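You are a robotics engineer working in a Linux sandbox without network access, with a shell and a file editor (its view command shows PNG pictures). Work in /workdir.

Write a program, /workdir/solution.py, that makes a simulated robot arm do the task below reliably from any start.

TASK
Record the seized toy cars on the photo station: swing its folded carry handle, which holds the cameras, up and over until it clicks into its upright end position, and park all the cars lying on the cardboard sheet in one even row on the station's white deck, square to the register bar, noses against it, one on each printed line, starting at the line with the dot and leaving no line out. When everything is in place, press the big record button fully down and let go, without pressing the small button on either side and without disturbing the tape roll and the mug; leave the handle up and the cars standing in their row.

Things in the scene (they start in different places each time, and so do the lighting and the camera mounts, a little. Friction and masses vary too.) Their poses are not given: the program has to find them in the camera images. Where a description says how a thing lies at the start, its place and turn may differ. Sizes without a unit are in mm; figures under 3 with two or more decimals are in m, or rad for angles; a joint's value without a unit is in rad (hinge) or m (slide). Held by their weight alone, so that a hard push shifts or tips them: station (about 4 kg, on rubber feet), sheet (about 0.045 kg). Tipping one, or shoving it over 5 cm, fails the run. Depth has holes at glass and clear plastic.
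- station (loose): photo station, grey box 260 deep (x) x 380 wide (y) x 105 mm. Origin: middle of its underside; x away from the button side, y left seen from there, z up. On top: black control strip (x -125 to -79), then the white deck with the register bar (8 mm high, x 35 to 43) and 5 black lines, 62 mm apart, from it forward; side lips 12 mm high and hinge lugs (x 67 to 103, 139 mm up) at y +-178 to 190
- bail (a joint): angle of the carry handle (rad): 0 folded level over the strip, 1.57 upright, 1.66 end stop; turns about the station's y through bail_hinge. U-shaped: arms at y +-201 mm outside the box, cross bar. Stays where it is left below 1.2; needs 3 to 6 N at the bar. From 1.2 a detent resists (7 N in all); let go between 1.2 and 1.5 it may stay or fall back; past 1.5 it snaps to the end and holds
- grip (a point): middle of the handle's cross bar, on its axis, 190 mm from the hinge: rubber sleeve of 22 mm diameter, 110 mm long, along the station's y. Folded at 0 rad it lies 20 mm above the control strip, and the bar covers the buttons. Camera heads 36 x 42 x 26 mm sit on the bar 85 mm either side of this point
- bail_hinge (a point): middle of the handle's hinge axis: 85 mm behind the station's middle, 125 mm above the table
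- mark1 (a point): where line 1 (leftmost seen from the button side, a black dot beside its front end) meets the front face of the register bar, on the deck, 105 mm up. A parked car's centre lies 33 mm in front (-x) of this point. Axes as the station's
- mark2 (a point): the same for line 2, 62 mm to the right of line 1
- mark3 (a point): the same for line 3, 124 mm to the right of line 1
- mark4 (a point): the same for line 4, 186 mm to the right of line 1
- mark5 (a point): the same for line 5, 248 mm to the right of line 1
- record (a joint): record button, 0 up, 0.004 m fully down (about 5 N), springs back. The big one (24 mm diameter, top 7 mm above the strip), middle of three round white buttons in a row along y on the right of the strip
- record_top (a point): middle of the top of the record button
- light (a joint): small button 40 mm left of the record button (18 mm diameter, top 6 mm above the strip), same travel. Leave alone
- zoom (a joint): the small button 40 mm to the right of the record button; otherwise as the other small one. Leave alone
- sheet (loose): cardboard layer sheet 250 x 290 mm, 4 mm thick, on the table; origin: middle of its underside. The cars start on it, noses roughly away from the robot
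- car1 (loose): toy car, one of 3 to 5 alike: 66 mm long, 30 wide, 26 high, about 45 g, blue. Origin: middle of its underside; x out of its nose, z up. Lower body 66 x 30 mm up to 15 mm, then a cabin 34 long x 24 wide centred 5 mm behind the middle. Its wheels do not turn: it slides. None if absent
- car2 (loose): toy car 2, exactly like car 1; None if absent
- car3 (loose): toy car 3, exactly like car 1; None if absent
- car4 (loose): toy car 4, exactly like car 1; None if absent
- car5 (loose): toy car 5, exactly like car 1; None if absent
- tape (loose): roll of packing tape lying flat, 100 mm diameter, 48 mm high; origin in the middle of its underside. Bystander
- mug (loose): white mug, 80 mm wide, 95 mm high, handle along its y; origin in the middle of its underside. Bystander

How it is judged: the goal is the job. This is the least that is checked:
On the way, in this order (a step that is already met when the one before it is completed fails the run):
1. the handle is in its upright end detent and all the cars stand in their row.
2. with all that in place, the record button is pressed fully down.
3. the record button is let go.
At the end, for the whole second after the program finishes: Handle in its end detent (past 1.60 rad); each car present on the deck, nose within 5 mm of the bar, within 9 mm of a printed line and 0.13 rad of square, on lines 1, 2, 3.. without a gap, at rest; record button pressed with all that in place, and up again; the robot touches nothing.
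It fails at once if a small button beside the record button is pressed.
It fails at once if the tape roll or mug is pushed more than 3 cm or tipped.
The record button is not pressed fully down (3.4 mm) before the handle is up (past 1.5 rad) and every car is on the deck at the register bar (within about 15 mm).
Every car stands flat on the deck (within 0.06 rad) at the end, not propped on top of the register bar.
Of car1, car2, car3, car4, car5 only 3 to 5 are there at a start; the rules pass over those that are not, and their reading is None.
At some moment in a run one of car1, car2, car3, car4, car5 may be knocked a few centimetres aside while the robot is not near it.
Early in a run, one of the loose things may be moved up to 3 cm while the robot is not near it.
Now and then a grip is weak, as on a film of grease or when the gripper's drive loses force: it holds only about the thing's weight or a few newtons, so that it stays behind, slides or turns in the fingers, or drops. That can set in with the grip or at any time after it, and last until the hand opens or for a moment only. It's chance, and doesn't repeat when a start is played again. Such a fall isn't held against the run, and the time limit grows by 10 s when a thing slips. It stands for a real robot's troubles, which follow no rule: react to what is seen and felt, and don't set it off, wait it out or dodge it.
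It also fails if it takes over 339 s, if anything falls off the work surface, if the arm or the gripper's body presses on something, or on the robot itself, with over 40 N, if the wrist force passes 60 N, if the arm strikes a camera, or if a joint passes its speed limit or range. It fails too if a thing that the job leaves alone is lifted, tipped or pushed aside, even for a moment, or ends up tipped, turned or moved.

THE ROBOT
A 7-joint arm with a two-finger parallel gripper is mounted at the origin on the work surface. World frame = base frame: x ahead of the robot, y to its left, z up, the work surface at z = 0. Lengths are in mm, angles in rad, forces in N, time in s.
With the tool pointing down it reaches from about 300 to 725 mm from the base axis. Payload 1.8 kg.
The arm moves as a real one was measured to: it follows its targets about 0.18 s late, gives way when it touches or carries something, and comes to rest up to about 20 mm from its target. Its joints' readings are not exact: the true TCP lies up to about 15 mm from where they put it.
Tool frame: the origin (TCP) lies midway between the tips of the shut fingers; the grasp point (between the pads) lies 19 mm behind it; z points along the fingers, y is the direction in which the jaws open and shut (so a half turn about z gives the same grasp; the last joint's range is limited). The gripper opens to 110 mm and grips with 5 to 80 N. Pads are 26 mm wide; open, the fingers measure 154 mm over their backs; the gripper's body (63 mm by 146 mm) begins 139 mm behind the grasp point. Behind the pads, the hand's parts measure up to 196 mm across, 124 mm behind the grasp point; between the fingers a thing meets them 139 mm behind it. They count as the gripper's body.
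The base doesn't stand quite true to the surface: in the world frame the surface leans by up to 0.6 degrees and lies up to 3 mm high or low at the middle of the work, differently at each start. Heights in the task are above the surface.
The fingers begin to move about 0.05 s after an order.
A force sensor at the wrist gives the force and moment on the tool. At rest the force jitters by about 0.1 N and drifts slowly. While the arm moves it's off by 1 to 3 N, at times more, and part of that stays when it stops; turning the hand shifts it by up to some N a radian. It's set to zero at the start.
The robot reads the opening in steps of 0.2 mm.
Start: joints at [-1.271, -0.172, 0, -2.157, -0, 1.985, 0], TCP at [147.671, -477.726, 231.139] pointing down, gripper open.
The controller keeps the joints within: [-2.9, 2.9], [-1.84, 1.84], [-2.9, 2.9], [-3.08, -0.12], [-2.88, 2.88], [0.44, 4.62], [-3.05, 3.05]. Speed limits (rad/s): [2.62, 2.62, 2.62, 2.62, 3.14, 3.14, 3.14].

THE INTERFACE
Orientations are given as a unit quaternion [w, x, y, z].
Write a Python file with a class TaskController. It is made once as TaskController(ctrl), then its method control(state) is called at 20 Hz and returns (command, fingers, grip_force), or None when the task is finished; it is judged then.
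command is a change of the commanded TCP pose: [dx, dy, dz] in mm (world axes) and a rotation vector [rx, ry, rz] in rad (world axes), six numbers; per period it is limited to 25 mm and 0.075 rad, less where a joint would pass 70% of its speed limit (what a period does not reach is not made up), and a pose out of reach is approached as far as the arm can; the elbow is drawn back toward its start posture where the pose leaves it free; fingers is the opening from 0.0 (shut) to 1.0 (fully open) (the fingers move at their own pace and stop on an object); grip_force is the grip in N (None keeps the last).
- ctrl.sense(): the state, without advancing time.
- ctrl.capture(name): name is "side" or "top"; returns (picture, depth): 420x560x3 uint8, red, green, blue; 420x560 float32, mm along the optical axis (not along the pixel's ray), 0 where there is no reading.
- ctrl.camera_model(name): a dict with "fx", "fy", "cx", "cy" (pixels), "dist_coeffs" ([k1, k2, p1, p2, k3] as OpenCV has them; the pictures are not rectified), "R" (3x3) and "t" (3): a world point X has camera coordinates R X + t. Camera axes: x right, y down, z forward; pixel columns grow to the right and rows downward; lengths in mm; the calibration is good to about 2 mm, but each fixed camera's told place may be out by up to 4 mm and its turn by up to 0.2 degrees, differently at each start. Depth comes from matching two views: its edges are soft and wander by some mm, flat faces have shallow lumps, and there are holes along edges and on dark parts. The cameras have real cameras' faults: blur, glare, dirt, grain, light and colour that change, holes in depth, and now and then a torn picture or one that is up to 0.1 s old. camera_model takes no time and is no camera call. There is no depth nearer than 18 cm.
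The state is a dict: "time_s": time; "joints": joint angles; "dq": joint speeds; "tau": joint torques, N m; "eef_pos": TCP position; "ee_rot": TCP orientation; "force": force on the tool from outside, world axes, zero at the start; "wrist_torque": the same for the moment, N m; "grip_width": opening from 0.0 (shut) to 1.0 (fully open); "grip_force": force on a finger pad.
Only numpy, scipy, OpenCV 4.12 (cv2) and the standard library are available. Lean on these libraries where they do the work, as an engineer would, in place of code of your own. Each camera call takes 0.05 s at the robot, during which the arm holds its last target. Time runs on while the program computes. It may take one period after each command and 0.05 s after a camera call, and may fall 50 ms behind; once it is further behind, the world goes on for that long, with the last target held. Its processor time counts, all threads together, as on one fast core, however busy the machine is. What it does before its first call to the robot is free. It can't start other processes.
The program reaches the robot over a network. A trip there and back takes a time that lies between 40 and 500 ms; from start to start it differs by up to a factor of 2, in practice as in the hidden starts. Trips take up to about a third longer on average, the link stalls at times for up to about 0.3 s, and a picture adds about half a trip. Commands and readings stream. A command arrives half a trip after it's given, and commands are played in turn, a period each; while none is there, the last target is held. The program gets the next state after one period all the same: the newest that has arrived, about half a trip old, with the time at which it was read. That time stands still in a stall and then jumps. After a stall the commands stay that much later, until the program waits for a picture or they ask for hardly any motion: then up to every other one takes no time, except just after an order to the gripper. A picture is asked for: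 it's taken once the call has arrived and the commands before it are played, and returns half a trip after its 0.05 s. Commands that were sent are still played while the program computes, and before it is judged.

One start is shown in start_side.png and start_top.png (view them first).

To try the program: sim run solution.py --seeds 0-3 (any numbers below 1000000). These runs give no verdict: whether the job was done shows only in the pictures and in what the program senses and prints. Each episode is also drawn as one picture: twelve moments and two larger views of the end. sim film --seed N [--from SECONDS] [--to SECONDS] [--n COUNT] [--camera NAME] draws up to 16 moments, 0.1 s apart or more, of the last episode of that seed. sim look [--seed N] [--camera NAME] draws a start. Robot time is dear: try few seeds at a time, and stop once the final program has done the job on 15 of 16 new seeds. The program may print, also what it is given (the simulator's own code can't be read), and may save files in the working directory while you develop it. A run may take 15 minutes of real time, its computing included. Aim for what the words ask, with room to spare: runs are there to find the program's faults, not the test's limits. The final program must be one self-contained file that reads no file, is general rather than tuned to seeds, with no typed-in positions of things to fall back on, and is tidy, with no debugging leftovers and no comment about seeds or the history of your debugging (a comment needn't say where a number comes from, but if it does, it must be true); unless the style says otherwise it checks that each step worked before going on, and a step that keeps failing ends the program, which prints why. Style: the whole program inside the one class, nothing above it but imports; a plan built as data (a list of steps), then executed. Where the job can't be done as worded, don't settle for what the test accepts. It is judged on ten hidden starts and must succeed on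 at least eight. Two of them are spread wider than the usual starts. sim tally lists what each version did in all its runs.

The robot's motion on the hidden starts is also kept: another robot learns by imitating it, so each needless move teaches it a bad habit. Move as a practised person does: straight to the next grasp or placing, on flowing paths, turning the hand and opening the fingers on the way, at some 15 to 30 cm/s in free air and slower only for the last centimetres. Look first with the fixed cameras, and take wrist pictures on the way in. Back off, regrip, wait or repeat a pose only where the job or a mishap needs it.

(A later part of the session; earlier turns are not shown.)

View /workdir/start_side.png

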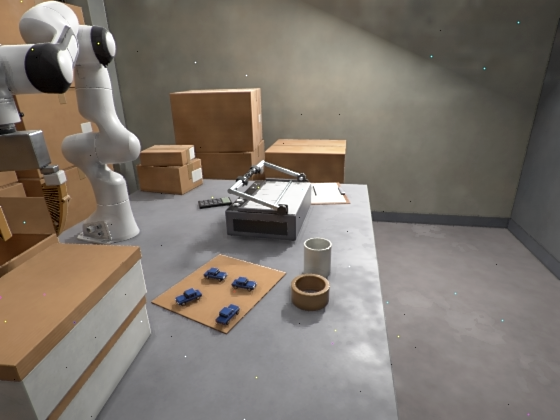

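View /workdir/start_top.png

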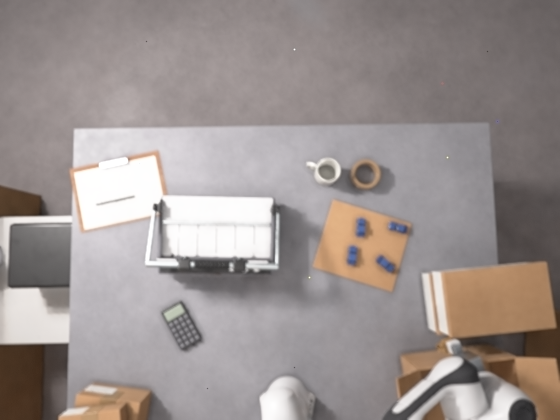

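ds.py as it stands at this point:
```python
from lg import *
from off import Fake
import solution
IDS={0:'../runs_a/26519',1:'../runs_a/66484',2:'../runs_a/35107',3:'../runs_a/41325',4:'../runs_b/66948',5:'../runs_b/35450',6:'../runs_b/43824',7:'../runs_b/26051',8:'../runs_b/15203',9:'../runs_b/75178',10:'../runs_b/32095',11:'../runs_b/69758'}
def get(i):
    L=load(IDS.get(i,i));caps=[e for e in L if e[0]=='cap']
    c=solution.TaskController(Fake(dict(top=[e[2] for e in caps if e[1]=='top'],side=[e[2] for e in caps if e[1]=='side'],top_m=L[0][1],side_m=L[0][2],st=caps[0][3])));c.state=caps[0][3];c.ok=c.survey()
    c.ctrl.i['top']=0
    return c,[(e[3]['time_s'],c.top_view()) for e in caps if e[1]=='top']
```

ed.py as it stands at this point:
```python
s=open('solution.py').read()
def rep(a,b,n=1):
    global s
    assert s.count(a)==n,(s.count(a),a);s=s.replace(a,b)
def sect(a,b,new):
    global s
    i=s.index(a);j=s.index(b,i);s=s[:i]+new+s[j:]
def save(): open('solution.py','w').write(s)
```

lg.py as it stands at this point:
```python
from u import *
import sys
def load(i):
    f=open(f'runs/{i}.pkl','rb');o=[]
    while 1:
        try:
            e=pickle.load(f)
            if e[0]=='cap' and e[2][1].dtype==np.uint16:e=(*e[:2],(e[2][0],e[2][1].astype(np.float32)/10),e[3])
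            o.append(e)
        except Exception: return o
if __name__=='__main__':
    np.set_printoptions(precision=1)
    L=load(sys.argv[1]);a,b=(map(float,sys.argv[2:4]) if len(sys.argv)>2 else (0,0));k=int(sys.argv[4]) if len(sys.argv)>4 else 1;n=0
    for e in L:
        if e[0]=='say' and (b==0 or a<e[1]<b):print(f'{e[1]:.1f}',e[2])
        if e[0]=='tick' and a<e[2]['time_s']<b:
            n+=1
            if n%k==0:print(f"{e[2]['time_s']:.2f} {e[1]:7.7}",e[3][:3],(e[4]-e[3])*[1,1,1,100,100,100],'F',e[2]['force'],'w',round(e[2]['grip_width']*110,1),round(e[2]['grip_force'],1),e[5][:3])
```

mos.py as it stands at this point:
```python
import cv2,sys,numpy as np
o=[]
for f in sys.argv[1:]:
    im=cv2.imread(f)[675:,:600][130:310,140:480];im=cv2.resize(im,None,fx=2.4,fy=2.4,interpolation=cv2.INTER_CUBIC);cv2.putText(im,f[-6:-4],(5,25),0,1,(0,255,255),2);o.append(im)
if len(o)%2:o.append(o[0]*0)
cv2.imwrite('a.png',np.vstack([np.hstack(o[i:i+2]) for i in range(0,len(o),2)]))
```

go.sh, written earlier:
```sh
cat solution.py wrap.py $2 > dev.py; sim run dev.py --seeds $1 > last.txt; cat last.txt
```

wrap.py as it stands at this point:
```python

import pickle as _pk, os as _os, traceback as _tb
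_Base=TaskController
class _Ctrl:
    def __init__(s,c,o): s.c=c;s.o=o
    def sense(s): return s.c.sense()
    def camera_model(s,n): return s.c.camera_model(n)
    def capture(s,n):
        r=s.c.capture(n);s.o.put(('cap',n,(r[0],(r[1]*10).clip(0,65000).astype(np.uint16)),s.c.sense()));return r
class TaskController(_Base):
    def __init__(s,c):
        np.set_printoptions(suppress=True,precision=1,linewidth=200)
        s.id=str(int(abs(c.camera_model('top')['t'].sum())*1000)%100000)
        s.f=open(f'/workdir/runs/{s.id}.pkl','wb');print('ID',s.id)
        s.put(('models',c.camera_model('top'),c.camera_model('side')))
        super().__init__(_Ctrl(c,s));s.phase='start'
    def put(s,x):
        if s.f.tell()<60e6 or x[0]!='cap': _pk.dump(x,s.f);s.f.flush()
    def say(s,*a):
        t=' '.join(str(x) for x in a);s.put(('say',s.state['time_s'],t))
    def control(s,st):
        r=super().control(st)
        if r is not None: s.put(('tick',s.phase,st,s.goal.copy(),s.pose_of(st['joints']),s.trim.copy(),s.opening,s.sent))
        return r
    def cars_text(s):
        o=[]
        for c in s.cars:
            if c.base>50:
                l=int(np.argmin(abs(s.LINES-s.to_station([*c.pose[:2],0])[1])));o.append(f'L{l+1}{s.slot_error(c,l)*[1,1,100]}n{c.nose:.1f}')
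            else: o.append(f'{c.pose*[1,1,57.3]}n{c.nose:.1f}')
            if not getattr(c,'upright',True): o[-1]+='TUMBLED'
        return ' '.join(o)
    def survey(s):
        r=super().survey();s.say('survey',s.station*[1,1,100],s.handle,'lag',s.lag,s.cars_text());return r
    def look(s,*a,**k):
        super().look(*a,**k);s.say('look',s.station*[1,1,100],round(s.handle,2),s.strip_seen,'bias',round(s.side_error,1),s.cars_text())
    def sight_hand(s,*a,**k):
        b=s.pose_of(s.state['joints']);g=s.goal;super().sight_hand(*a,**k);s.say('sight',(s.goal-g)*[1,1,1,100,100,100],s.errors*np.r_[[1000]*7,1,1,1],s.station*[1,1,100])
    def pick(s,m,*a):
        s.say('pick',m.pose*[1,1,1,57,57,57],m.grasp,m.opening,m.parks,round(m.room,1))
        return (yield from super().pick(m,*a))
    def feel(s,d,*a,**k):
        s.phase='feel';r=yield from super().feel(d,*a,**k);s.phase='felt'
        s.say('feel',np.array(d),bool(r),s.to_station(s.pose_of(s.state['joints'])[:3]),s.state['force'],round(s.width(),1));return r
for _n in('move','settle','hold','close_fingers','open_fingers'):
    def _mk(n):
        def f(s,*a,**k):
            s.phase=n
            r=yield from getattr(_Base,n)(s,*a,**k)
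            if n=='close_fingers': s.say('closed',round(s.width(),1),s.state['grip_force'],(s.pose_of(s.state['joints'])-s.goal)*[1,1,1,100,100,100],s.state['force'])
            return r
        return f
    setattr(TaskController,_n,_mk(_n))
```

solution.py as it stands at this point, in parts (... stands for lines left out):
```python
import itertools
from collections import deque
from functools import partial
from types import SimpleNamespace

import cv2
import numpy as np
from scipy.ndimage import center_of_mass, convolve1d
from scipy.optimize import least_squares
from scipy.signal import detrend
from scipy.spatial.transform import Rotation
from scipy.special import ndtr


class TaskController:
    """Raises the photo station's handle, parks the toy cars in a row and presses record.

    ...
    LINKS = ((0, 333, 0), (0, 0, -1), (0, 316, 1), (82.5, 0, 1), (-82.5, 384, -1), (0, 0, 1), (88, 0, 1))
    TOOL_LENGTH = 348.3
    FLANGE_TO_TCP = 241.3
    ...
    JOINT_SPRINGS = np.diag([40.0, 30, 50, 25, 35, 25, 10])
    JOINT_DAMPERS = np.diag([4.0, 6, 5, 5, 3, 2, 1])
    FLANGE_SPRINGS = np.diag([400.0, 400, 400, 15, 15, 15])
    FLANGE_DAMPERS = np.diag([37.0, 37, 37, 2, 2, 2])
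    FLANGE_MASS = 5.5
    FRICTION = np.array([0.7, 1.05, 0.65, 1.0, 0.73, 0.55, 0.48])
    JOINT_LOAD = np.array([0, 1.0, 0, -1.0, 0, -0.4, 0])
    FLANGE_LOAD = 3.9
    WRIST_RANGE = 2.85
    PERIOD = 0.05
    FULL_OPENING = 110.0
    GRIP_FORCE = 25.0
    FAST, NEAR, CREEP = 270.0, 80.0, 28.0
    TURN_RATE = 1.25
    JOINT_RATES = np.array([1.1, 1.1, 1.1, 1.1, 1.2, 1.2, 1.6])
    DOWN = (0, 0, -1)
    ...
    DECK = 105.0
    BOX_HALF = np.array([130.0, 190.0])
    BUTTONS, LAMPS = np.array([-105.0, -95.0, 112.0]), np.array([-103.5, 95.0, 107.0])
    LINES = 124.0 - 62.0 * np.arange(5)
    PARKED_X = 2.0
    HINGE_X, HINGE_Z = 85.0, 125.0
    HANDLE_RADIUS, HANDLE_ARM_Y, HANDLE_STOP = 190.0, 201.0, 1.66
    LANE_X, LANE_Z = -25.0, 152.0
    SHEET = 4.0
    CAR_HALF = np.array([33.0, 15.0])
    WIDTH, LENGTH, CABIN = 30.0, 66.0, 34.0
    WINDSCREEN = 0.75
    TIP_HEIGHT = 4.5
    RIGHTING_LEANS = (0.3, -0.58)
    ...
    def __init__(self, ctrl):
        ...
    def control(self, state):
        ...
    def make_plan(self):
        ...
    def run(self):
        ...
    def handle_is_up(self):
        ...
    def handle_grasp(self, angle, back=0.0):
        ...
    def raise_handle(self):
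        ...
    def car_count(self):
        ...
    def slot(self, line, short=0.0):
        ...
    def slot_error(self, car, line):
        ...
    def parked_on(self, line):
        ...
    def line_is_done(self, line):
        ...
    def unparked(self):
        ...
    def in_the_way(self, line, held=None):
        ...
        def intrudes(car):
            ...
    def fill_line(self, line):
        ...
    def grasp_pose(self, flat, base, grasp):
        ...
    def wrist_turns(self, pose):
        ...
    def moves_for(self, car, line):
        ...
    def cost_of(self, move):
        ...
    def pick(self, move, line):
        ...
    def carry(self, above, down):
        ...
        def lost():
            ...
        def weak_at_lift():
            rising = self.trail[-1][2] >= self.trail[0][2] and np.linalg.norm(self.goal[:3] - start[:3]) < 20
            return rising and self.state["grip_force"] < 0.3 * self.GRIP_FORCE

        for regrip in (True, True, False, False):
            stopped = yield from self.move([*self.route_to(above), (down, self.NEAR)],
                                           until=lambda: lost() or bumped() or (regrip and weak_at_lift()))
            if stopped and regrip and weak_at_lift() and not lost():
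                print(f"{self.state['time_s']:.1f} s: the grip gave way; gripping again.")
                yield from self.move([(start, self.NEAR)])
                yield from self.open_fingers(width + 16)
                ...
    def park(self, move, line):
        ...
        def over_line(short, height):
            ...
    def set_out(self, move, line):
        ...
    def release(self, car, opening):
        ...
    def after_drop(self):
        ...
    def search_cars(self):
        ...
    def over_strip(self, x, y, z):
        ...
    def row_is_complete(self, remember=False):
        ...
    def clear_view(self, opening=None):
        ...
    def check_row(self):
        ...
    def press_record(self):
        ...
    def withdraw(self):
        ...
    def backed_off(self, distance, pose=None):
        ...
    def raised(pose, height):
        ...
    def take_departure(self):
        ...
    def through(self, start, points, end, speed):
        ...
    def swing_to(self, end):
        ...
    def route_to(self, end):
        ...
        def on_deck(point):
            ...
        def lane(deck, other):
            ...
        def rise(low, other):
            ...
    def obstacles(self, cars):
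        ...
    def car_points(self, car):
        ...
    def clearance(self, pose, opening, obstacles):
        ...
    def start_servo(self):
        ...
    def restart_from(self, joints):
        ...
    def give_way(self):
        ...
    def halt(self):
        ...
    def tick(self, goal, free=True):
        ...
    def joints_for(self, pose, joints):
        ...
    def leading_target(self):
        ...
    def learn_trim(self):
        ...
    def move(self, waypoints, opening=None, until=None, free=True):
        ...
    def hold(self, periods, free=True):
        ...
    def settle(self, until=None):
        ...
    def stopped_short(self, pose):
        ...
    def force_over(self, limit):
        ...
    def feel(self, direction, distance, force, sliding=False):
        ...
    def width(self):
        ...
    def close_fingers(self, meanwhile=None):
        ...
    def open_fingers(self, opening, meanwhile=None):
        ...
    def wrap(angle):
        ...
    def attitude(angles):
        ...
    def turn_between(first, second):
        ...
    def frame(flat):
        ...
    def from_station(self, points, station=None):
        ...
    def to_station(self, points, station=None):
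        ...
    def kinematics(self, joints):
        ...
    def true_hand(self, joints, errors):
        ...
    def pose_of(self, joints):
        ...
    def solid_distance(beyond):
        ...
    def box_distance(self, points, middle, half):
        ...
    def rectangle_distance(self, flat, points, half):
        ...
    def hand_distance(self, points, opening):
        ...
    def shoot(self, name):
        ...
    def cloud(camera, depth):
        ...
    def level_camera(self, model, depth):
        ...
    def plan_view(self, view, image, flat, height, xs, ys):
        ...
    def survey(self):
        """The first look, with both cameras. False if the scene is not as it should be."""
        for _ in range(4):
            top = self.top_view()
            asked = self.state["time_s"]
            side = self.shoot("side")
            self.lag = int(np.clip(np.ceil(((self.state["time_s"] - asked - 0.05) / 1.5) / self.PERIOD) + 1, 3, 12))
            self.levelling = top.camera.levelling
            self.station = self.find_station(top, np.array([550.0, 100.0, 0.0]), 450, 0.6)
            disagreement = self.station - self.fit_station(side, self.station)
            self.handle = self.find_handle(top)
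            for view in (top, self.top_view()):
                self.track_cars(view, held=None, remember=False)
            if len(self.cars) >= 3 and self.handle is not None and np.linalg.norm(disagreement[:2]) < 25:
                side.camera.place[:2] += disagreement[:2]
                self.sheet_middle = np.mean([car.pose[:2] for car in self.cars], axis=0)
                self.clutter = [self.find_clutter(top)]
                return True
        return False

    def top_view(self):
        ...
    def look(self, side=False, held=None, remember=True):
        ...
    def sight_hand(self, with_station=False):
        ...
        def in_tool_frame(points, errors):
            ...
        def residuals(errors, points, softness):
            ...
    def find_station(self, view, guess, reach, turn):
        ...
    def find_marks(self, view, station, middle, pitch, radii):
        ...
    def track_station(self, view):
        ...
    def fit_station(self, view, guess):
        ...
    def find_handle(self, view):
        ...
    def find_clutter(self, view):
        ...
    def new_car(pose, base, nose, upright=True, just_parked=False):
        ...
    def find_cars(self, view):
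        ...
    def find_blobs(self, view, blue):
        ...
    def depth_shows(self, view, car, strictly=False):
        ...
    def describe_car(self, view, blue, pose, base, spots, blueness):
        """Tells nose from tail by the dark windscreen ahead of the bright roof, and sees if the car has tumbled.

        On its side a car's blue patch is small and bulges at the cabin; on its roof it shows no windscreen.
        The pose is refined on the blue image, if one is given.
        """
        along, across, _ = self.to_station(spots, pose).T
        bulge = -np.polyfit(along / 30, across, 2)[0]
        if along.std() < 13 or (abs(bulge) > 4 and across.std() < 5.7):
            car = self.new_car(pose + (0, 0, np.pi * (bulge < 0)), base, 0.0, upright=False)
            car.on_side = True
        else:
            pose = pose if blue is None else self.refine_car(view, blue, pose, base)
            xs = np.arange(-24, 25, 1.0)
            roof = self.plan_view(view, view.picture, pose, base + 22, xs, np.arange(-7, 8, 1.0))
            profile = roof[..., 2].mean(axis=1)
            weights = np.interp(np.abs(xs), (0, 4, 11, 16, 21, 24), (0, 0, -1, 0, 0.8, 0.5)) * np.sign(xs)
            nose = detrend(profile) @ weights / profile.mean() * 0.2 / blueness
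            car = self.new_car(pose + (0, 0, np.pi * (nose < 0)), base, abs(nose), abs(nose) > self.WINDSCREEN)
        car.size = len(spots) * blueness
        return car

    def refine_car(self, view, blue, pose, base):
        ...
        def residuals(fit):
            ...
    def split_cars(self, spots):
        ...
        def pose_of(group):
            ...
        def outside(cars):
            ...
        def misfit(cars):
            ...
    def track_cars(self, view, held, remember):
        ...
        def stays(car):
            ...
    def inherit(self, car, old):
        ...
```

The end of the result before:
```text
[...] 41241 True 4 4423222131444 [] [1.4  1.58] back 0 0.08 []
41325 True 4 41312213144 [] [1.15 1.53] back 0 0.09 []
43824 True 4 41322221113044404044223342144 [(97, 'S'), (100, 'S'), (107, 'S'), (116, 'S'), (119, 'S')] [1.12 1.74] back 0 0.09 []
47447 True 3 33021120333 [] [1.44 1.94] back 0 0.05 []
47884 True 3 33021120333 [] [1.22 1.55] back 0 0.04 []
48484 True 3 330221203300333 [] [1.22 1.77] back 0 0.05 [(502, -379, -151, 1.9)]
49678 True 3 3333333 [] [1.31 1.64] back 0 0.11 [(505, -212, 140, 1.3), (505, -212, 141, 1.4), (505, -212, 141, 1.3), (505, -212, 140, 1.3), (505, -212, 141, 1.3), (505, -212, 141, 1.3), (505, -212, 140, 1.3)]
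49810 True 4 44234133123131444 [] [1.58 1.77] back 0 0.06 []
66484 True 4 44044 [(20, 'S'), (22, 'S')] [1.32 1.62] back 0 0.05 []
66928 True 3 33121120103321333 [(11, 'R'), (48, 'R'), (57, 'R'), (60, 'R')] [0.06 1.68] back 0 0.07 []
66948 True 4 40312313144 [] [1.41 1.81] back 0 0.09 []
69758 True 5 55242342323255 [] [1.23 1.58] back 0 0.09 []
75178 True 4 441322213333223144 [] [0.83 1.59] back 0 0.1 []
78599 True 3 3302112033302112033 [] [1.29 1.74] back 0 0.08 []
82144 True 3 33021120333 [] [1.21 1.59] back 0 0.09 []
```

```bash
cd /workdir && cat > st7.py <<'E'
from ds import *
import glob,os
T=solution.TaskController;od=T.describe_car;P=[]
def d(s,view,blue,pose,base,spots,bl):
    c=od(s,view,blue,pose,base,spots,bl)
    if not c.on_side:
        roof=s.plan_view(view,view.picture,c.pose,base+22,np.arange(-24,25,1.),np.arange(-7,8,1.));p=roof[...,2].mean(1);c.p=p/p.mean()*.2/bl
    return c
T.describe_car=d
for i in list(range(12))+['../runs_c/'+x for x in '14347 15203 29164 30604 38827 39285 41241 47447 47884 48484 49678 49810 66928 69758 75178 78599 82144'.split()]:
    c,vs=get(i)
    for t,v in vs:
        P+=[(str(i)[-5:],round(t),x.pose,x.base,x.p) for x in c.find_cars(v) if not x.on_side]
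pickle.dump(P,open('P.pkl','wb'))
xs=np.arange(-24,25,1.);w=np.interp(abs(xs),(0,4,11,16,21,24),(0,0,-1,0,.8,.5))*np.sign(xs)
A=np.array([p[4] for p in P]);a=A@w;b=solution.detrend(A)@w
print(np.percentile(a,[0,1,5,50,95]),np.percentile(b,[0,1,5,50,95]))
for k in np.argsort(np.minimum(a,b))[:22]:print(P[k][:4],round(a[k],2),round(b[k],2))
E
python3 st7.py
```

```text
[-0.03  0.88  1.18  1.68  2.43] [0.04 0.56 1.23 1.68 2.32]
('6', 67, array([562.98, 258.66,   4.74]), 105.0) -0.03 0.08
('78599', 48, array([625.78, 249.71,   1.55]), 105.0) 0.07 0.04
('66928', 48, array([517.77, 217.82,   0.1 ]), 105.0) 0.82 0.06
('6', 67, array([534.86, 260.02,   1.57]), 105.0) 0.09 0.14
('6', 67, array([534.9 , 260.31,   1.54]), 105.0) 0.16 0.19
('6', 67, array([534.62, 259.93,   1.56]), 105.0) 0.21 0.27
('14347', 59, array([562.42, 255.97,   0.09]), 105.0) 1.39 0.23
('6', 67, array([562.78, 259.39,   4.76]), 105.0) 0.35 0.4
('2', 35, array([535.9 , 344.63,   6.13]), 105.0) 1.17 0.39
('6', 67, array([563.24, 260.14,   4.68]), 105.0) 0.45 0.56
('11', 117, array([518.45, 190.07,   6.1 ]), 105.0) 1.41 0.46
('6', 74, array([562.85, 257.02,   1.58]), 105.0) 0.58 0.53
('66928', 57, array([511.38, 278.75,   0.11]), 105.0) 1.61 0.55
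('9', 54, array([509.74, 295.02,   0.07]), 105.0) 1.57 0.57
('66928', 60, array([518.19, 218.2 ,   0.12]), 105.0) 1.13 0.62
('66928', 11, array([ 549.16, -322.03,    5.36]), 4.0) 0.66 0.72
('78599', 48, array([597.75, 251.76,   1.54]), 105.0) 0.7 0.74
('6', 74, array([534.65, 256.57,   1.57]), 105.0) 0.77 0.77
('11', 114, array([519.45, 190.12,   6.1 ]), 105.0) 1.62 0.82
('75178', 55, array([510.43, 302.15,   0.06]), 105.0) 1.84 0.83
('9', 45, array([ 488.39, -284.53,    2.38]), 4.0) 0.91 0.99
('9', 38, array([ 488.12, -284.15,    2.39]), 4.0) 0.97 0.92
```

```bash
cd /workdir && cat > e13.py <<'E'
from ed import *
rep("detrend(profile)","profile")
rep("from scipy.signal import detrend\n","")
rep('''                side.camera.place[:2] += disagreement[:2]
''','''                side.camera.place[:2] += disagreement[:2]
                self.cars = [self.new_car(car.pose, car.base, car.nose) for car in self.cars]
''')
save()
E
python3 e13.py; sed -i 's/m.grasp,m.opening/m.grasp,m.span,m.opening/' wrap.py; sh go.sh 39,44,45,13 | grep -v drawn
```

```text
seed 39: ran (46.99 s, 0.98 s of it while the program computed)
  peaks (forces smoothed over 0.04 s; joint_speed as a share of its limit): {'wrist_N': 15.87, 'joint_speed': 0.44}
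  printed:
    ID 49678
    16.2 s: the grip gave way; gripping again.
    Done: handle at 1.64 rad, record pressed, 3 cars parked within 1.8 mm of the bar, 2.6 mm of their lines and 0.03 rad of square.
seed 44: ran (77.21 s, 1.96 s of it while the program computed)
  peaks (forces smoothed over 0.04 s; joint_speed as a share of its limit): {'wrist_N': 14.28, 'joint_speed': 0.5}
  printed:
    ID 66928
    49.1 s: the grip gave way; gripping again.
    53.3 s, park a car on line 2: a car had to be set down for another grip.
    62.7 s, check the row: the row is not in order.
    Done: handle at 1.63 rad, record pressed, 3 cars parked within 1.3 mm of the bar, 2.2 mm of their lines and 0.01 rad of square.
seed 45: ran (68.08 s, 0.87 s of it while the program computed)
  peaks (forces smoothed over 0.04 s; joint_speed as a share of its limit): {'wrist_N': 14.85, 'joint_speed': 0.52}
  printed:
    ID 38827
    16.0 s: the grip gave way; gripping again.
    26.2 s: the grip gave way; gripping again.
    42.6 s, check the row: the row is not in order.
    45.6 s: the grip gave way; gripping again.
    49.4 s, park a car on line 2: a car had to be set down for another grip.
    Done: handle at 1.64 rad, record pressed, 3 cars parked within 0.4 mm of the bar, 3.7 mm of their lines and 0.02 rad of square.
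seed 13: ran (82.43 s, 1.4 s of it while the program computed)
  peaks (forces smoothed over 0.04 s; joint_speed as a share of its limit): {'wrist_N': 14.42, 'joint_speed': 0.48}
  printed:
    ID 78599
    49.6 s, withdraw: the row was disturbed.
    57.4 s, park a car on line 2: a car had to be set down for another grip.
    Done: handle at 1.62 rad, record pressed, 3 cars parked within 1.5 mm of the bar, 1.7 mm of their lines and 0.02 rad of square.
4 run
```

```bash
cd /workdir && python3 lg.py 38827 15.3 17.6 | cut -c1-150; python3 lg.py 38827 25.6 26.6 | cut -c1-150; python3 lg.py 38827 | cut -c1-200 | awk '$1>42';python3 lg.py 66928 | cut -c1-200 | awk '$1>44 && $1<66';python3 lg.py 78599 | cut -c1-200 | awk '$1>48 && $1<66'
```

```text
15.34 move    [ 516.  -118.5    8.6] [-1.6 -0.   7.8  0.2 -0.3 -0.1] F [-0.2 -0.3  0.1] w 54.0 0.0 [1.3 1.  0.1]
15.39 move    [ 516.  -118.5    8.5] [-1.4 -0.2  5.   0.2 -0.4 -0. ] F [-0.2 -0.2 -0.5] w 54.0 0.0 [1.4 1.  0.1]
15.44 move    [ 516.  -118.5    8.5] [-1.2 -0.3  2.7  0.2 -0.4 -0. ] F [-0.2 -0.7 -0.4] w 54.0 0.0 [1.4 1.  0.1]
15.49 hold    [ 516.  -118.5    8.5] [-1.  -0.4  1.   0.2 -0.4 -0. ] F [ 0.5 -0.4 -0.7] w 54.0 0.0 [1.4 1.  0.1]
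15.54 hold    [ 516.  -118.5    8.5] [-1.  -0.4 -0.2  0.2 -0.4 -0. ] F [-0.1 -0.4 -0.3] w 54.0 0.0 [1.4 1.  0.1]
15.8 look [597.4 187.7   7. ] 1.65 True bias -1.5 [ 516.  -118.5 -139.9]n2.2 [ 480.8 -277.7   70.4]n2.5 [ 615.9 -134.4  132.3]n2.2
15.8 closed 27.6 24.999938495457172 [-1.  -0.3 -1.1  0.2 -0.3 -0.1] [ 0.  -0.5  0.1]
15.59 move    [ 516.  -118.5    8.5] [-1.  -0.4 -0.8  0.2 -0.4 -0. ] F [ 0.1 -0.5  0. ] w 54.0 0.0 [1.4 1.  0.1]
15.95 move    [ 516.  -118.5    8.6] [-1.  -0.3 -1.1  0.2 -0.3 -0.1] F [-0.2 -0.3  0.7] w 27.6 25.0 [1.4 1.  0.1]
16.00 move    [ 516.  -118.5    8.6] [-1.  -0.3 -1.1  0.2 -0.3 -0.1] F [-0.  -0.5  0.2] w 29.1 5.4 [1.4 1.  0.1]
16.05 move    [ 516.  -118.5    8.6] [-1.  -0.3 -1.1  0.2 -0.3 -0.1] F [-0.2 -0.4  0.4] w 29.6 2.3 [1.4 1.  0.1]
16.10 move    [ 516.  -118.5    8.6] [-1.  -0.3 -1.1  0.2 -0.3 -0.1] F [ 0.1 -0.3  0.1] w 29.6 2.0 [1.4 1.  0.1]
16.15 move    [ 516.  -118.5    8.5] [-1.  -0.3 -1.1  0.2 -0.3 -0.1] F [ 0.2 -0.5  0.1] w 29.6 2.0 [1.4 1.  0.1]
16.20 move    [ 516.  -118.5    8.5] [-1.  -0.3 -1.1  0.2 -0.3 -0.1] F [-0.1 -0.6  0.2] w 29.6 2.0 [1.4 1.  0.1]
16.25 move    [ 516.  -118.5    8.5] [-1.  -0.3 -1.1  0.2 -0.3 -0.1] F [ 0.1 -0.3  0.3] w 29.6 2.0 [1.4 1.  0.1]
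16.30 move    [ 516.  -118.5    8.5] [-1.  -0.2 -1.1  0.1 -0.3 -0.1] F [ 0.  -0.4  0.3] w 29.6 2.0 [1.4 1.  0.1]
16.35 move    [ 516.  -118.5    8.5] [-1.  -0.2 -1.2  0.1 -0.3 -0.1] F [ 0.1 -0.6  0.3] w 29.6 2.0 [1.4 1.  0.1]
16.40 move    [ 516.  -118.5    8.5] [-1.  -0.2 -1.2  0.1 -0.2 -0.2] F [-0.2 -0.5  0.2] w 29.6 2.0 [1.4 1.  0.1]
16.45 move    [ 516.  -118.5    8.5] [-1.  -0.2 -1.2  0.1 -0.2 -0.2] F [-0.1 -0.5  0.2] w 29.6 2.0 [1.4 1.  0.1]
16.50 move    [ 516.  -118.5    8.5] [-1.  -0.2 -1.2  0.1 -0.2 -0.2] F [-0.  -0.7  0.1] w 29.6 2.0 [1.4 1.  0.1]
16.55 move    [ 516.  -118.5    8.5] [-1.  -0.1 -1.2  0.  -0.2 -0.2] F [ 0.2 -0.6  0.1] w 29.6 2.0 [1.4 1.  0.1]
16.60 move    [ 516.  -118.5    8.5] [-1.  -0.  -1.2  0.  -0.2 -0.2] F [-0.1 -0.8  0.3] w 29.6 2.0 [1.4 1.  0.1]
16.65 move    [ 516.  -118.5    8.5] [-0.9  0.  -1.2  0.  -0.1 -0.2] F [ 0.  -0.7  0. ] w 29.6 2.0 [1.5 1.  0.2]
16.70 hold    [ 516.  -118.5    8.5] [-0.9  0.1 -1.2 -0.  -0.1 -0.3] F [-0.3 -0.6  0.3] w 29.6 2.0 [1.5 1.  0.2]
16.75 hold    [ 515.  -118.4    7.3] [0. 0. 0. 0. 0. 0.] F [-0.3 -0.5  0.2] w 29.6 2.0 [1.5 1.  0.2]
16.80 hold    [ 515.  -118.4    7.3] [ 0.   0.1 -0.  -0.   0.  -0. ] F [-0.1 -0.6  0.2] w 29.6 2.0 [1.5 1.  0.2]
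16.85 hold    [ 515.  -118.4    7.3] [ 0.   0.1 -0.  -0.   0.  -0. ] F [-0.2 -0.4  0.1] w 29.6 2.0 [1.5 1.  0.2]
16.90 hold    [ 515.  -118.4    7.3] [ 0.   0.1 -0.  -0.   0.  -0. ] F [-0.1 -0.3 -0.1] w 31.1 0.0 [1.5 1.  0.2]
16.95 hold    [ 515.  -118.4    7.3] [ 0.   0.2 -0.  -0.   0.  -0. ] F [-0.1 -0.3 -0.1] w 39.1 0.0 [1.5 1.  0.2]
17.00 hold    [ 515.  -118.4    7.3] [ 0.1  0.4 -0.1 -0.   0.1 -0.1] F [-0.1 -0.4  0.2] w 42.1 0.0 [1.5 1.  0.2]
17.05 hold    [ 515.  -118.4    7.3] [ 0.1  0.7 -0.1  0.   0.1 -0.1] F [-0.3 -0.4  0.2] w 43.1 0.0 [1.5 1.  0.2]
17.10 hold    [ 515.  -118.4    7.3] [ 0.1  0.8 -0.1  0.   0.1 -0.1] F [-0.1 -0.4  0.1] w 43.6 0.0 [1.5 1.  0.2]
17.15 hold    [ 515.  -118.4    7.3] [ 0.1  0.8 -0.1  0.   0.1 -0.1] F [ 0.1 -0.4  0.2] w 42.1 0.0 [1.5 1.  0.2]
17.20 hold    [ 515.  -118.4    7.3] [ 0.1  0.8 -0.1  0.   0.1 -0.1] F [ 0.1 -1.6 -0.8] w 29.4 2.1 [1.5 1.  0.2]
17.2 closed 27.1 25.000004433095455 [ 0.1  0.8 -0.1 -0.   0.2 -0.1] [-0.1 -0.4  0.1]
17.25 move    [ 515.  -118.4    7.3] [ 0.1  0.8 -0.1 -0.   0.2 -0.1] F [-0.1 -0.4  0.1] w 27.1 25.0 [1.5 1.  0.2]
17.30 move    [ 515.  -118.4    7.3] [ 0.1  0.8 -0.2 -0.   0.1 -0.1] F [-0.2 -0.5  0.3] w 27.1 25.0 [1.5 1.  0.2]
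17.35 move    [ 515.  -118.4    7.6] [ 0.1  0.8 -0.4 -0.   0.1 -0.1] F [-0.3 -0.4  0.4] w 27.1 25.0 [1.5 1.  0.2]
17.40 move    [ 515.  -118.4    8.3] [ 0.1  0.8 -1.1  0.   0.1 -0.1] F [ 0.  -0.5  0.7] w 27.1 25.0 [1.5 1.  0.2]
17.45 move    [ 515.  -118.4    9.6] [ 0.1  0.8 -2.4 -0.   0.1 -0.1] F [-0.1 -0.4  0.9] w 27.1 25.0 [1.5 1.  0.2]
17.50 move    [ 515.1 -118.4   11.8] [ 0.1  0.8 -4.7 -0.   0.1 -0.1] F [-0.1 -0.3  1.1] w 27.1 25.0 [1.5 1.  0.2]
17.55 move    [ 515.1 -118.4   15. ] [ 0.   0.8 -7.9 -0.   0.1 -0.1] F [-0.1 -0.4  1.2] w 27.1 25.0 [1.5 1.  0.2]
25.65 hold    [ 480.8 -277.7    8.5] [-0.9  1.   2.3 -0.1 -0.3  0.2] F [-0.2  0.4 -0.2] w 54.0 0.0 [1.  0.4 0.1]
25.70 hold    [ 480.8 -277.7    8.5] [-0.9  1.   1.1 -0.1 -0.3  0.2] F [-0.1  0.  -0.3] w 54.0 0.0 [1.  0.4 0.1]
26.0 look [597.6 187.9   7.1] 1.65 True bias -3.5 [ 480.8 -277.7   70.7]n2.5 L1[-0.1 -3.6 -2. ]n1.7 [ 616.2 -134.4  132.3]n2.2
26.0 closed 26.9 24.99887891113758 [-0.9  1.1 -0.3 -0.1 -0.3  0.2] [-0.6  0.1  1.2]
25.75 move    [ 480.8 -277.7    8.5] [-0.9  0.9  0.3 -0.1 -0.3  0.2] F [-0.4 -0.4 -0.3] w 54.0 0.0 [1.  0.4 0.1]
26.10 move    [ 480.8 -277.7    8.6] [-0.9  1.1 -0.3 -0.1 -0.4  0.2] F [-0.6  0.1  2.1] w 26.9 25.0 [1.  0.4 0.1]
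26.15 move    [ 480.8 -277.7    8.8] [-0.8  1.1 -0.6 -0.1 -0.4  0.2] F [-0.2 -0.2  0.6] w 27.9 13.6 [1.  0.4 0.1]
26.20 move    [ 480.8 -277.7    8.8] [-0.8  1.1 -0.6 -0.1 -0.4  0.2] F [-0.2  0.   0.5] w 29.4 4.1 [1.  0.4 0.1]
26.25 move    [ 480.8 -277.7    8.8] [-0.8  1.1 -0.6 -0.1 -0.4  0.2] F [-0.5 -0.2 -0. ] w 29.4 3.4 [1.  0.4 0.1]
26.30 move    [ 480.8 -277.7    8.8] [-0.8  1.1 -0.6 -0.1 -0.4  0.2] F [-0.5 -0.1  0.5] w 29.4 3.3 [1.  0.4 0.1]
26.35 move    [ 480.8 -277.7    8.8] [-0.8  1.2 -0.6 -0.1 -0.4  0.2] F [-0.6 -0.1  0.3] w 29.4 3.3 [1.  0.4 0.1]
26.40 move    [ 480.8 -277.7    8.8] [-0.8  1.2 -0.6 -0.1 -0.4  0.2] F [-0.3 -0.2  0.4] w 29.4 3.3 [1.  0.4 0.1]
26.45 move    [ 480.8 -277.7    8.7] [-0.8  1.2 -0.6 -0.1 -0.5  0.2] F [-0.3 -0.3  0.4] w 29.4 3.3 [1.  0.4 0.1]
26.50 move    [ 480.8 -277.7    8.7] [-0.9  1.3 -0.6 -0.1 -0.5  0.2] F [-0.2 -0.1  0.5] w 29.4 3.3 [1.  0.4 0.1]
26.55 move    [ 480.8 -277.7    8.6] [-0.9  1.3 -0.6 -0.1 -0.5  0.2] F [-0.2 -0.3  0.4] w 29.4 3.3 [1.  0.4 0.1]
42.3 look [597.7 187.9   7.1] 1.64 True bias -4.7 L3[-2.  -1.6  4.6]n1.8 L3[-13.7  24.2   1. ]n1.2 L1[-0.3 -3.6 -2.5]n1.4
42.6 look [597.7 187.9   7.1] 1.64 True bias -4.7 L3[-1.7 -1.9  5.7]n1.7 L3[-13.4  24.   -0.1]n1.2 L1[-0.3 -3.6 -2.6]n1.4
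42.6 pick [579.6 210.6 123.5  93.5   0.    0. ] (1.5707963267948966, 0, -5, 14) 34.0 54 False -0.0
45.5 look [597.7 187.9   7.1] 1.64 True bias -4.7 L3[-13.4  24.   -0.1]n1.2 L3[-1.7 -1.9  5.7]n1.7 L1[-0.3 -3.6 -2.6]n1.4
45.5 closed 29.9 26.20027826542355 [-0.1  0.6 -0.9  0.3 -0.4  0.1] [-0.1 -0.7  1.1]
46.9 closed 29.9 25.06142905476736 [ 0.4 -0.4 -0.  -0.   0.2 -0.1] [-0.2 -0.4  1.1]
49.0 feel [ 0  0 -1] True [-27.7  61.7 122.5] [-1.9 -0.9  5.9] 29.9
49.4 look [597.4 187.8   7.1] 1.64 True bias -4.7 L2[-23.7   0.    0. ]n1.2 L3[-13.   -4.2   6.6]n1.5 L1[ 0.  -3.5 -2.6]n1.4
49.4 pick [571.3 248.1 109.5   4.    0.    0. ] (0, 0, 0, 0) 30.0 46 True 7.6
52.6 look [597.7 187.8   7.1] 1.64 True bias -4.7 L2[-24.   0.   0.]n1.2 L3[-13.3  -4.2   6.6]n1.5 L1[-0.3 -3.5 -2.6]n1.4
52.6 closed 27.4 24.99224742874503 [ 1.3 -1.  -0.8 -0.2 -0.6 -0.6] [-0.2 -0.1  0.2]
54.7 feel [1.  0.1 0. ] True [  6.8  66.5 109.6] [-2.9  0.   0.7] 27.4
54.8 feel [ 0  0 -1] True [  6.7  66.2 108.9] [-2.8  0.2  2.7] 27.4
55.2 look [597.6 187.8   7.1] 1.64 True bias -4.7 L2[0.1 0.  0. ]n1.2 L3[-13.2  -4.2   6.6]n1.5 L1[-0.2 -3.5 -2.6]n1.4
55.2 pick [586.7 182.8 109.5   7.8   0.    0. ] (0, 0, 0, 0) 30.0 54 True 10.2
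57.4 look [597.6 187.8   7.1] 1.64 True bias -4.7 L3[-13.2  -4.2   6.6]n1.5 L2[0.1 0.  0. ]n1.2 L1[-0.2 -3.5 -2.6]n1.4
57.4 closed 27.4 24.978856472298503 [ 0.6 -0.  -1.2  0.3 -0.2 -0.2] [ 0.3 -0.1  0.5]
59.8 feel [1.  0.1 0. ] True [  5.2   4.9 108.7] [-4.8 -0.2  1.7] 27.4
59.8 feel [ 0  0 -1] True [  5.2   4.9 108.7] [-4.8 -0.2  1.7] 27.4
60.2 look [597.6 187.8   7.1] 1.64 True bias -4.7 L3[0. 0. 0.]n1.5 L2[0.1 0.  0. ]n1.2 L1[-0.2 -3.5 -2.6]n1.4
62.3 look [597.6 187.8   7.1] 1.64 True bias -4.4 L2[0.2 0.3 0.3]n1.4 L1[-0.3 -3.7 -2.1]n1.3 L3[0.4 0.7 1. ]n1.4
63.8 look [597.6 187.8   7.1] 1.64 True bias -4.4 L2[0.2 0.2 0.1]n1.4 L1[-0.2 -3.6 -2.7]n1.3 L3[0.3 0.6 1.1]n1.4
64.7 feel [ 0  0 -1] True [-102.6  -90.8  108.1] [-1.7 -0.5  7.9] 6.0
66.7 look [597.6 187.8   7.1] 1.64 True bias -4.4 L1[-0.3 -3.7 -2.1]n1.3 L2[ 0.1  0.2 -0.2]n1.5 L3[0.4 0.7 1.2]n1.4
45.1 feel [1.  0.1 0. ] True [  1.    2.8 115.7] [-5.4 -1.1  2.1] 27.4
45.1 feel [ 0  0 -1] True [  1.    2.8 115.7] [-5.4 -1.1  2.1] 27.4
45.6 look [517.7 217.1  11.1] 1.63 True bias -3.3 L3[ 0. -0.  0.]n1.7 L1[  0.4 -27.1  -1.2]n2.0 L1[ 0.3  5.9 -5.3]n1.6
45.6 pick [504.5 313.2 123.5  95.2   0.    0. ] (1.5707963267948966, 0, -5, 14) 34.0 54 False 4.7
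49.0 look [517.  216.8  11.1] 1.63 True bias -2.5 L1[  1.2 -26.9  -1.2]n2.0 L3[1.6 2.3 2.2]n1.8 L1[ 1.   6.1 -5.3]n1.6
49.0 closed 31.6 24.996136352419853 [-6.8 -0.1 -1.   0.5  0.2  1.1] [-2.1 -0.5 -0.3]
50.5 closed 30.4 25.00408524647355 [-1.5  0.1  0.2 -0.1 -0.   0.3] [0.7 0.3 0.3]
52.8 feel [ 0  0 -1] True [-34.2  61.9 122. ] [-0.4 -0.8  1.2] 31.1
53.3 look [518.1 216.6  11.1] 1.63 True bias -2.5 L2[-25.1   0.4   0. ]n2.0 L3[-0.   2.7 -0.8]n1.6 L1[-0.1  6.4 -5.3]n1.6
53.3 pick [488.3 276.  109.5   6.3   0.    0. ] (0, 0, 0, 0) 30.0 46 True 8.3
56.7 look [517.4 217.   11.1] 1.63 True bias -2.5 L2[-24.4  -0.2   0. ]n2.0 L3[ 0.6  2.1 -0.8]n1.6 L1[ 0.6  5.9 -5.3]n1.6
56.7 closed 27.1 24.865738581866026 [ 1.   0.3 -0.1 -0.2 -0.5 -0.1] [-0.1 -0.2  0.5]
59.4 feel [1.  0.1 0. ] True [ 12.7  64.5 109.7] [-4.3 -0.7  1.7] 27.1
59.4 feel [ 0  0 -1] True [ 12.7  64.5 109.7] [-4.3 -0.7  1.7] 27.1
59.9 look [517.9 217.2  11.1] 1.63 True bias -2.5 L2[-0.5 -0.2  0. ]n2.0 L3[ 0.1  2.  -0.8]n1.6 L1[ 0.1  5.7 -5.3]n1.6
62.3 look [517.9 217.2  11.1] 1.64 True bias -3.2 L3[1.  2.  0.1]n1.7 L2[ 0.6 -2.1  0.4]n1.9 L1[ 0.3  8.5 -2.2]n1.7
62.7 look [517.9 217.2  11.1] 1.63 True bias -3.2 L3[ 1.1  2.1 -0. ]n1.8 L2[ 0.6 -2.1  1.1]n1.9 L1[ 0.2  8.6 -2. ]n1.8
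62.7 pick [505.4 349.2 109.5   5.2   0.    0. ] (0, 0, 0, 0) 30.0 54 True 8.8
65.5 look [517.6 217.   11.1] 1.63 True bias -3.2 L1[ 0.5  8.7 -2. ]n1.8 L3[-0.2  2.   1.1]n1.7 L2[ 0.9 -1.9  1.1]n1.9
65.5 closed 27.1 24.950776118785143 [-0.2 -0.5 -0.4  0.3 -0.2 -0.1] [-0.1 -0.3  0.5]
49.2 look [606.4 196.   -5.9] 1.63 True bias -1.7 L2[ -0.2 -23.7  -1. ]n1.9 L2[-0.7  9.5 -5.8]n1.9 L1[ 0.2 -1.7  0.8]n1.8
49.6 look [606.4 196.   -5.9] 1.62 True bias -1.7 L2[  0.7 -24.5   1. ]n1.9 L2[-0.5  9.2 -6.8]n1.8 L1[ 0.4 -1.2  0.5]n1.8
49.6 pick [607.1 267.6 123.5  82.3   0.    0. ] (1.5707963267948966, 0, -5, 14) 34.0 54 False 4.2
52.6 look [606.4 195.5  -5.9] 1.62 True bias -1.7 L2[-0.5  9.6 -6.8]n1.8 L2[  0.7 -24.    1. ]n1.9 L1[ 0.4 -0.8  0.5]n1.8
52.6 closed 31.6 24.842648673802614 [-4.7  2.7 -1.4  0.2 -0.4  1.1] [-0.3  0.1 -0.3]
56.9 feel [ 0  0 -1] True [ -18.7 -497.7   21.9] [-2.1  1.3  4.8] 31.6
57.4 look [606.5 196.2  -5.8] 1.62 True bias -1.7 [ 569.7 -302.2    0. ]n1.8 L3[-0.1 26.7  2.8]n1.9 L1[ 0.8 -1.6  0.6]n1.8
57.4 pick [609.9 222.7 109.5  -1.7   0.    0. ] (0, 0, 0, 0) 30.0 54 True 20.2
61.6 look [606.5 196.2  -5.8] 1.62 True bias -1.7 L3[-0.1 26.7  2.8]n1.9 [ 564.5 -296.6    3.3]n1.6 L1[ 0.8 -1.6  0.6]n1.8
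61.6 closed 27.6 24.991159457713366 [ 0.8 -1.  -0.6  0.  -0.6 -0.3] [-0.2 -0.4  2. ]
64.2 feel [ 1.  -0.1  0. ] True [  3.9  62.2 109.5] [-3.8 -0.4  1.4] 27.6
64.2 feel [ 0  0 -1] True [  3.9  62.2 109.5] [-3.8 -0.4  1.4] 27.6
64.9 look [605.6 196.   -5.8] 1.62 True bias -1.7 L2[0.9 0.3 0. ]n1.9 [ 564.2 -296.6    3. ]n1.5 L1[ 1.8 -1.4  0.6]n1.8
64.9 pick [ 564.2 -296.6    8.5    3.     0.     0. ] (0, 0, 0, 0) 30.0 54 True 41.7
```

```bash
cd /workdir && cat > e14.py <<'E'
from ed import *
rep('''                yield from self.move([(start, self.NEAR)])
''','''                if self.goal[2] > start[2] + 1:
                    yield from self.move([(start, self.NEAR)])
''')
save()
E
python3 e14.py; sim run solution.py --seeds 50-57 | grep -v 'printed:' | tee last.txt | grep -v drawn; python3 mos.py $(grep -o '/workdir/pics/.*png' last.txt)
```

View /workdir/a.png

```text
seed 50: ran (59.09 s, 0.87 s of it while the program computed)
  peaks (forces smoothed over 0.04 s; joint_speed as a share of its limit): {'wrist_N': 14.33, 'joint_speed': 0.36}
    Done: handle at 1.62 rad, record pressed, 4 cars parked within 0.5 mm of the bar, 3.2 mm of their lines and 0.05 rad of square.
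seed 51: ran (47.43 s, 0.75 s of it while the program computed)
  peaks (forces smoothed over 0.04 s; joint_speed as a share of its limit): {'wrist_N': 15.05, 'joint_speed': 0.35}
    24.8 s: the grip gave way; gripping again.
    Done: handle at 1.63 rad, record pressed, 3 cars parked within 0.8 mm of the bar, 2.5 mm of their lines and 0.02 rad of square.
seed 52: ran (65.12 s, 1.02 s of it while the program computed)
  peaks (forces smoothed over 0.04 s; joint_speed as a share of its limit): {'wrist_N': 13.84, 'joint_speed': 0.43}
    Done: handle at 1.63 rad, record pressed, 5 cars parked within 1.9 mm of the bar, 4.8 mm of their lines and 0.01 rad of square.
seed 53: ran (58.31 s, 0.69 s of it while the program computed)
  peaks (forces smoothed over 0.04 s; joint_speed as a share of its limit): {'wrist_N': 14.21, 'joint_speed': 0.36}
    44.9 s, press record: the row was disturbed.
    Done: handle at 1.62 rad, record pressed, 3 cars parked within 0.4 mm of the bar, 1.2 mm of their lines and 0.01 rad of square.
seed 54: ran (63.05 s, 0.52 s of it while the program computed)
  peaks (forces smoothed over 0.04 s; joint_speed as a share of its limit): {'wrist_N': 14.08, 'joint_speed': 0.32}
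    37.3 s, park a car on line 3: another car has come onto the line.
    49.0 s: the grip gave way; gripping again.
    Done: handle at 1.60 rad, record pressed, 3 cars parked within 1.1 mm of the bar, 2.1 mm of their lines and 0.02 rad of square.
seed 55: ran (87.98 s, 1.03 s of it while the program computed)
  peaks (forces smoothed over 0.04 s; joint_speed as a share of its limit): {'wrist_N': 16.66, 'joint_speed': 0.51}
    56.2 s, withdraw: the row was disturbed.
    62.2 s, park a car on line 3: the car was not between the fingers.
    68.2 s, park a car on line 3: the car was not between the fingers.
    73.9 s, park a car on line 3: a car had to be set down for another grip.
    Done: handle at 1.65 rad, record pressed, 4 cars parked within 0.4 mm of the bar, 2.7 mm of their lines and 0.03 rad of square.
seed 56: ran (64.13 s, 1.06 s of it while the program computed)
  peaks (forces smoothed over 0.04 s; joint_speed as a share of its limit): {'wrist_N': 14.58, 'joint_speed': 0.51}
    Done: handle at 1.64 rad, record pressed, 5 cars parked within 0.8 mm of the bar, 4.9 mm of their lines and 0.02 rad of square.
seed 57: ran (68.31 s, 0.97 s of it while the program computed)
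  peaks (forces smoothed over 0.04 s; joint_speed as a share of its limit): {'wrist_N': 14.09, 'joint_speed': 0.33}
    Done: handle at 1.61 rad, record pressed, 5 cars parked within 0.5 mm of the bar, 2.1 mm of their lines and 0.05 rad of square.
8 run
```

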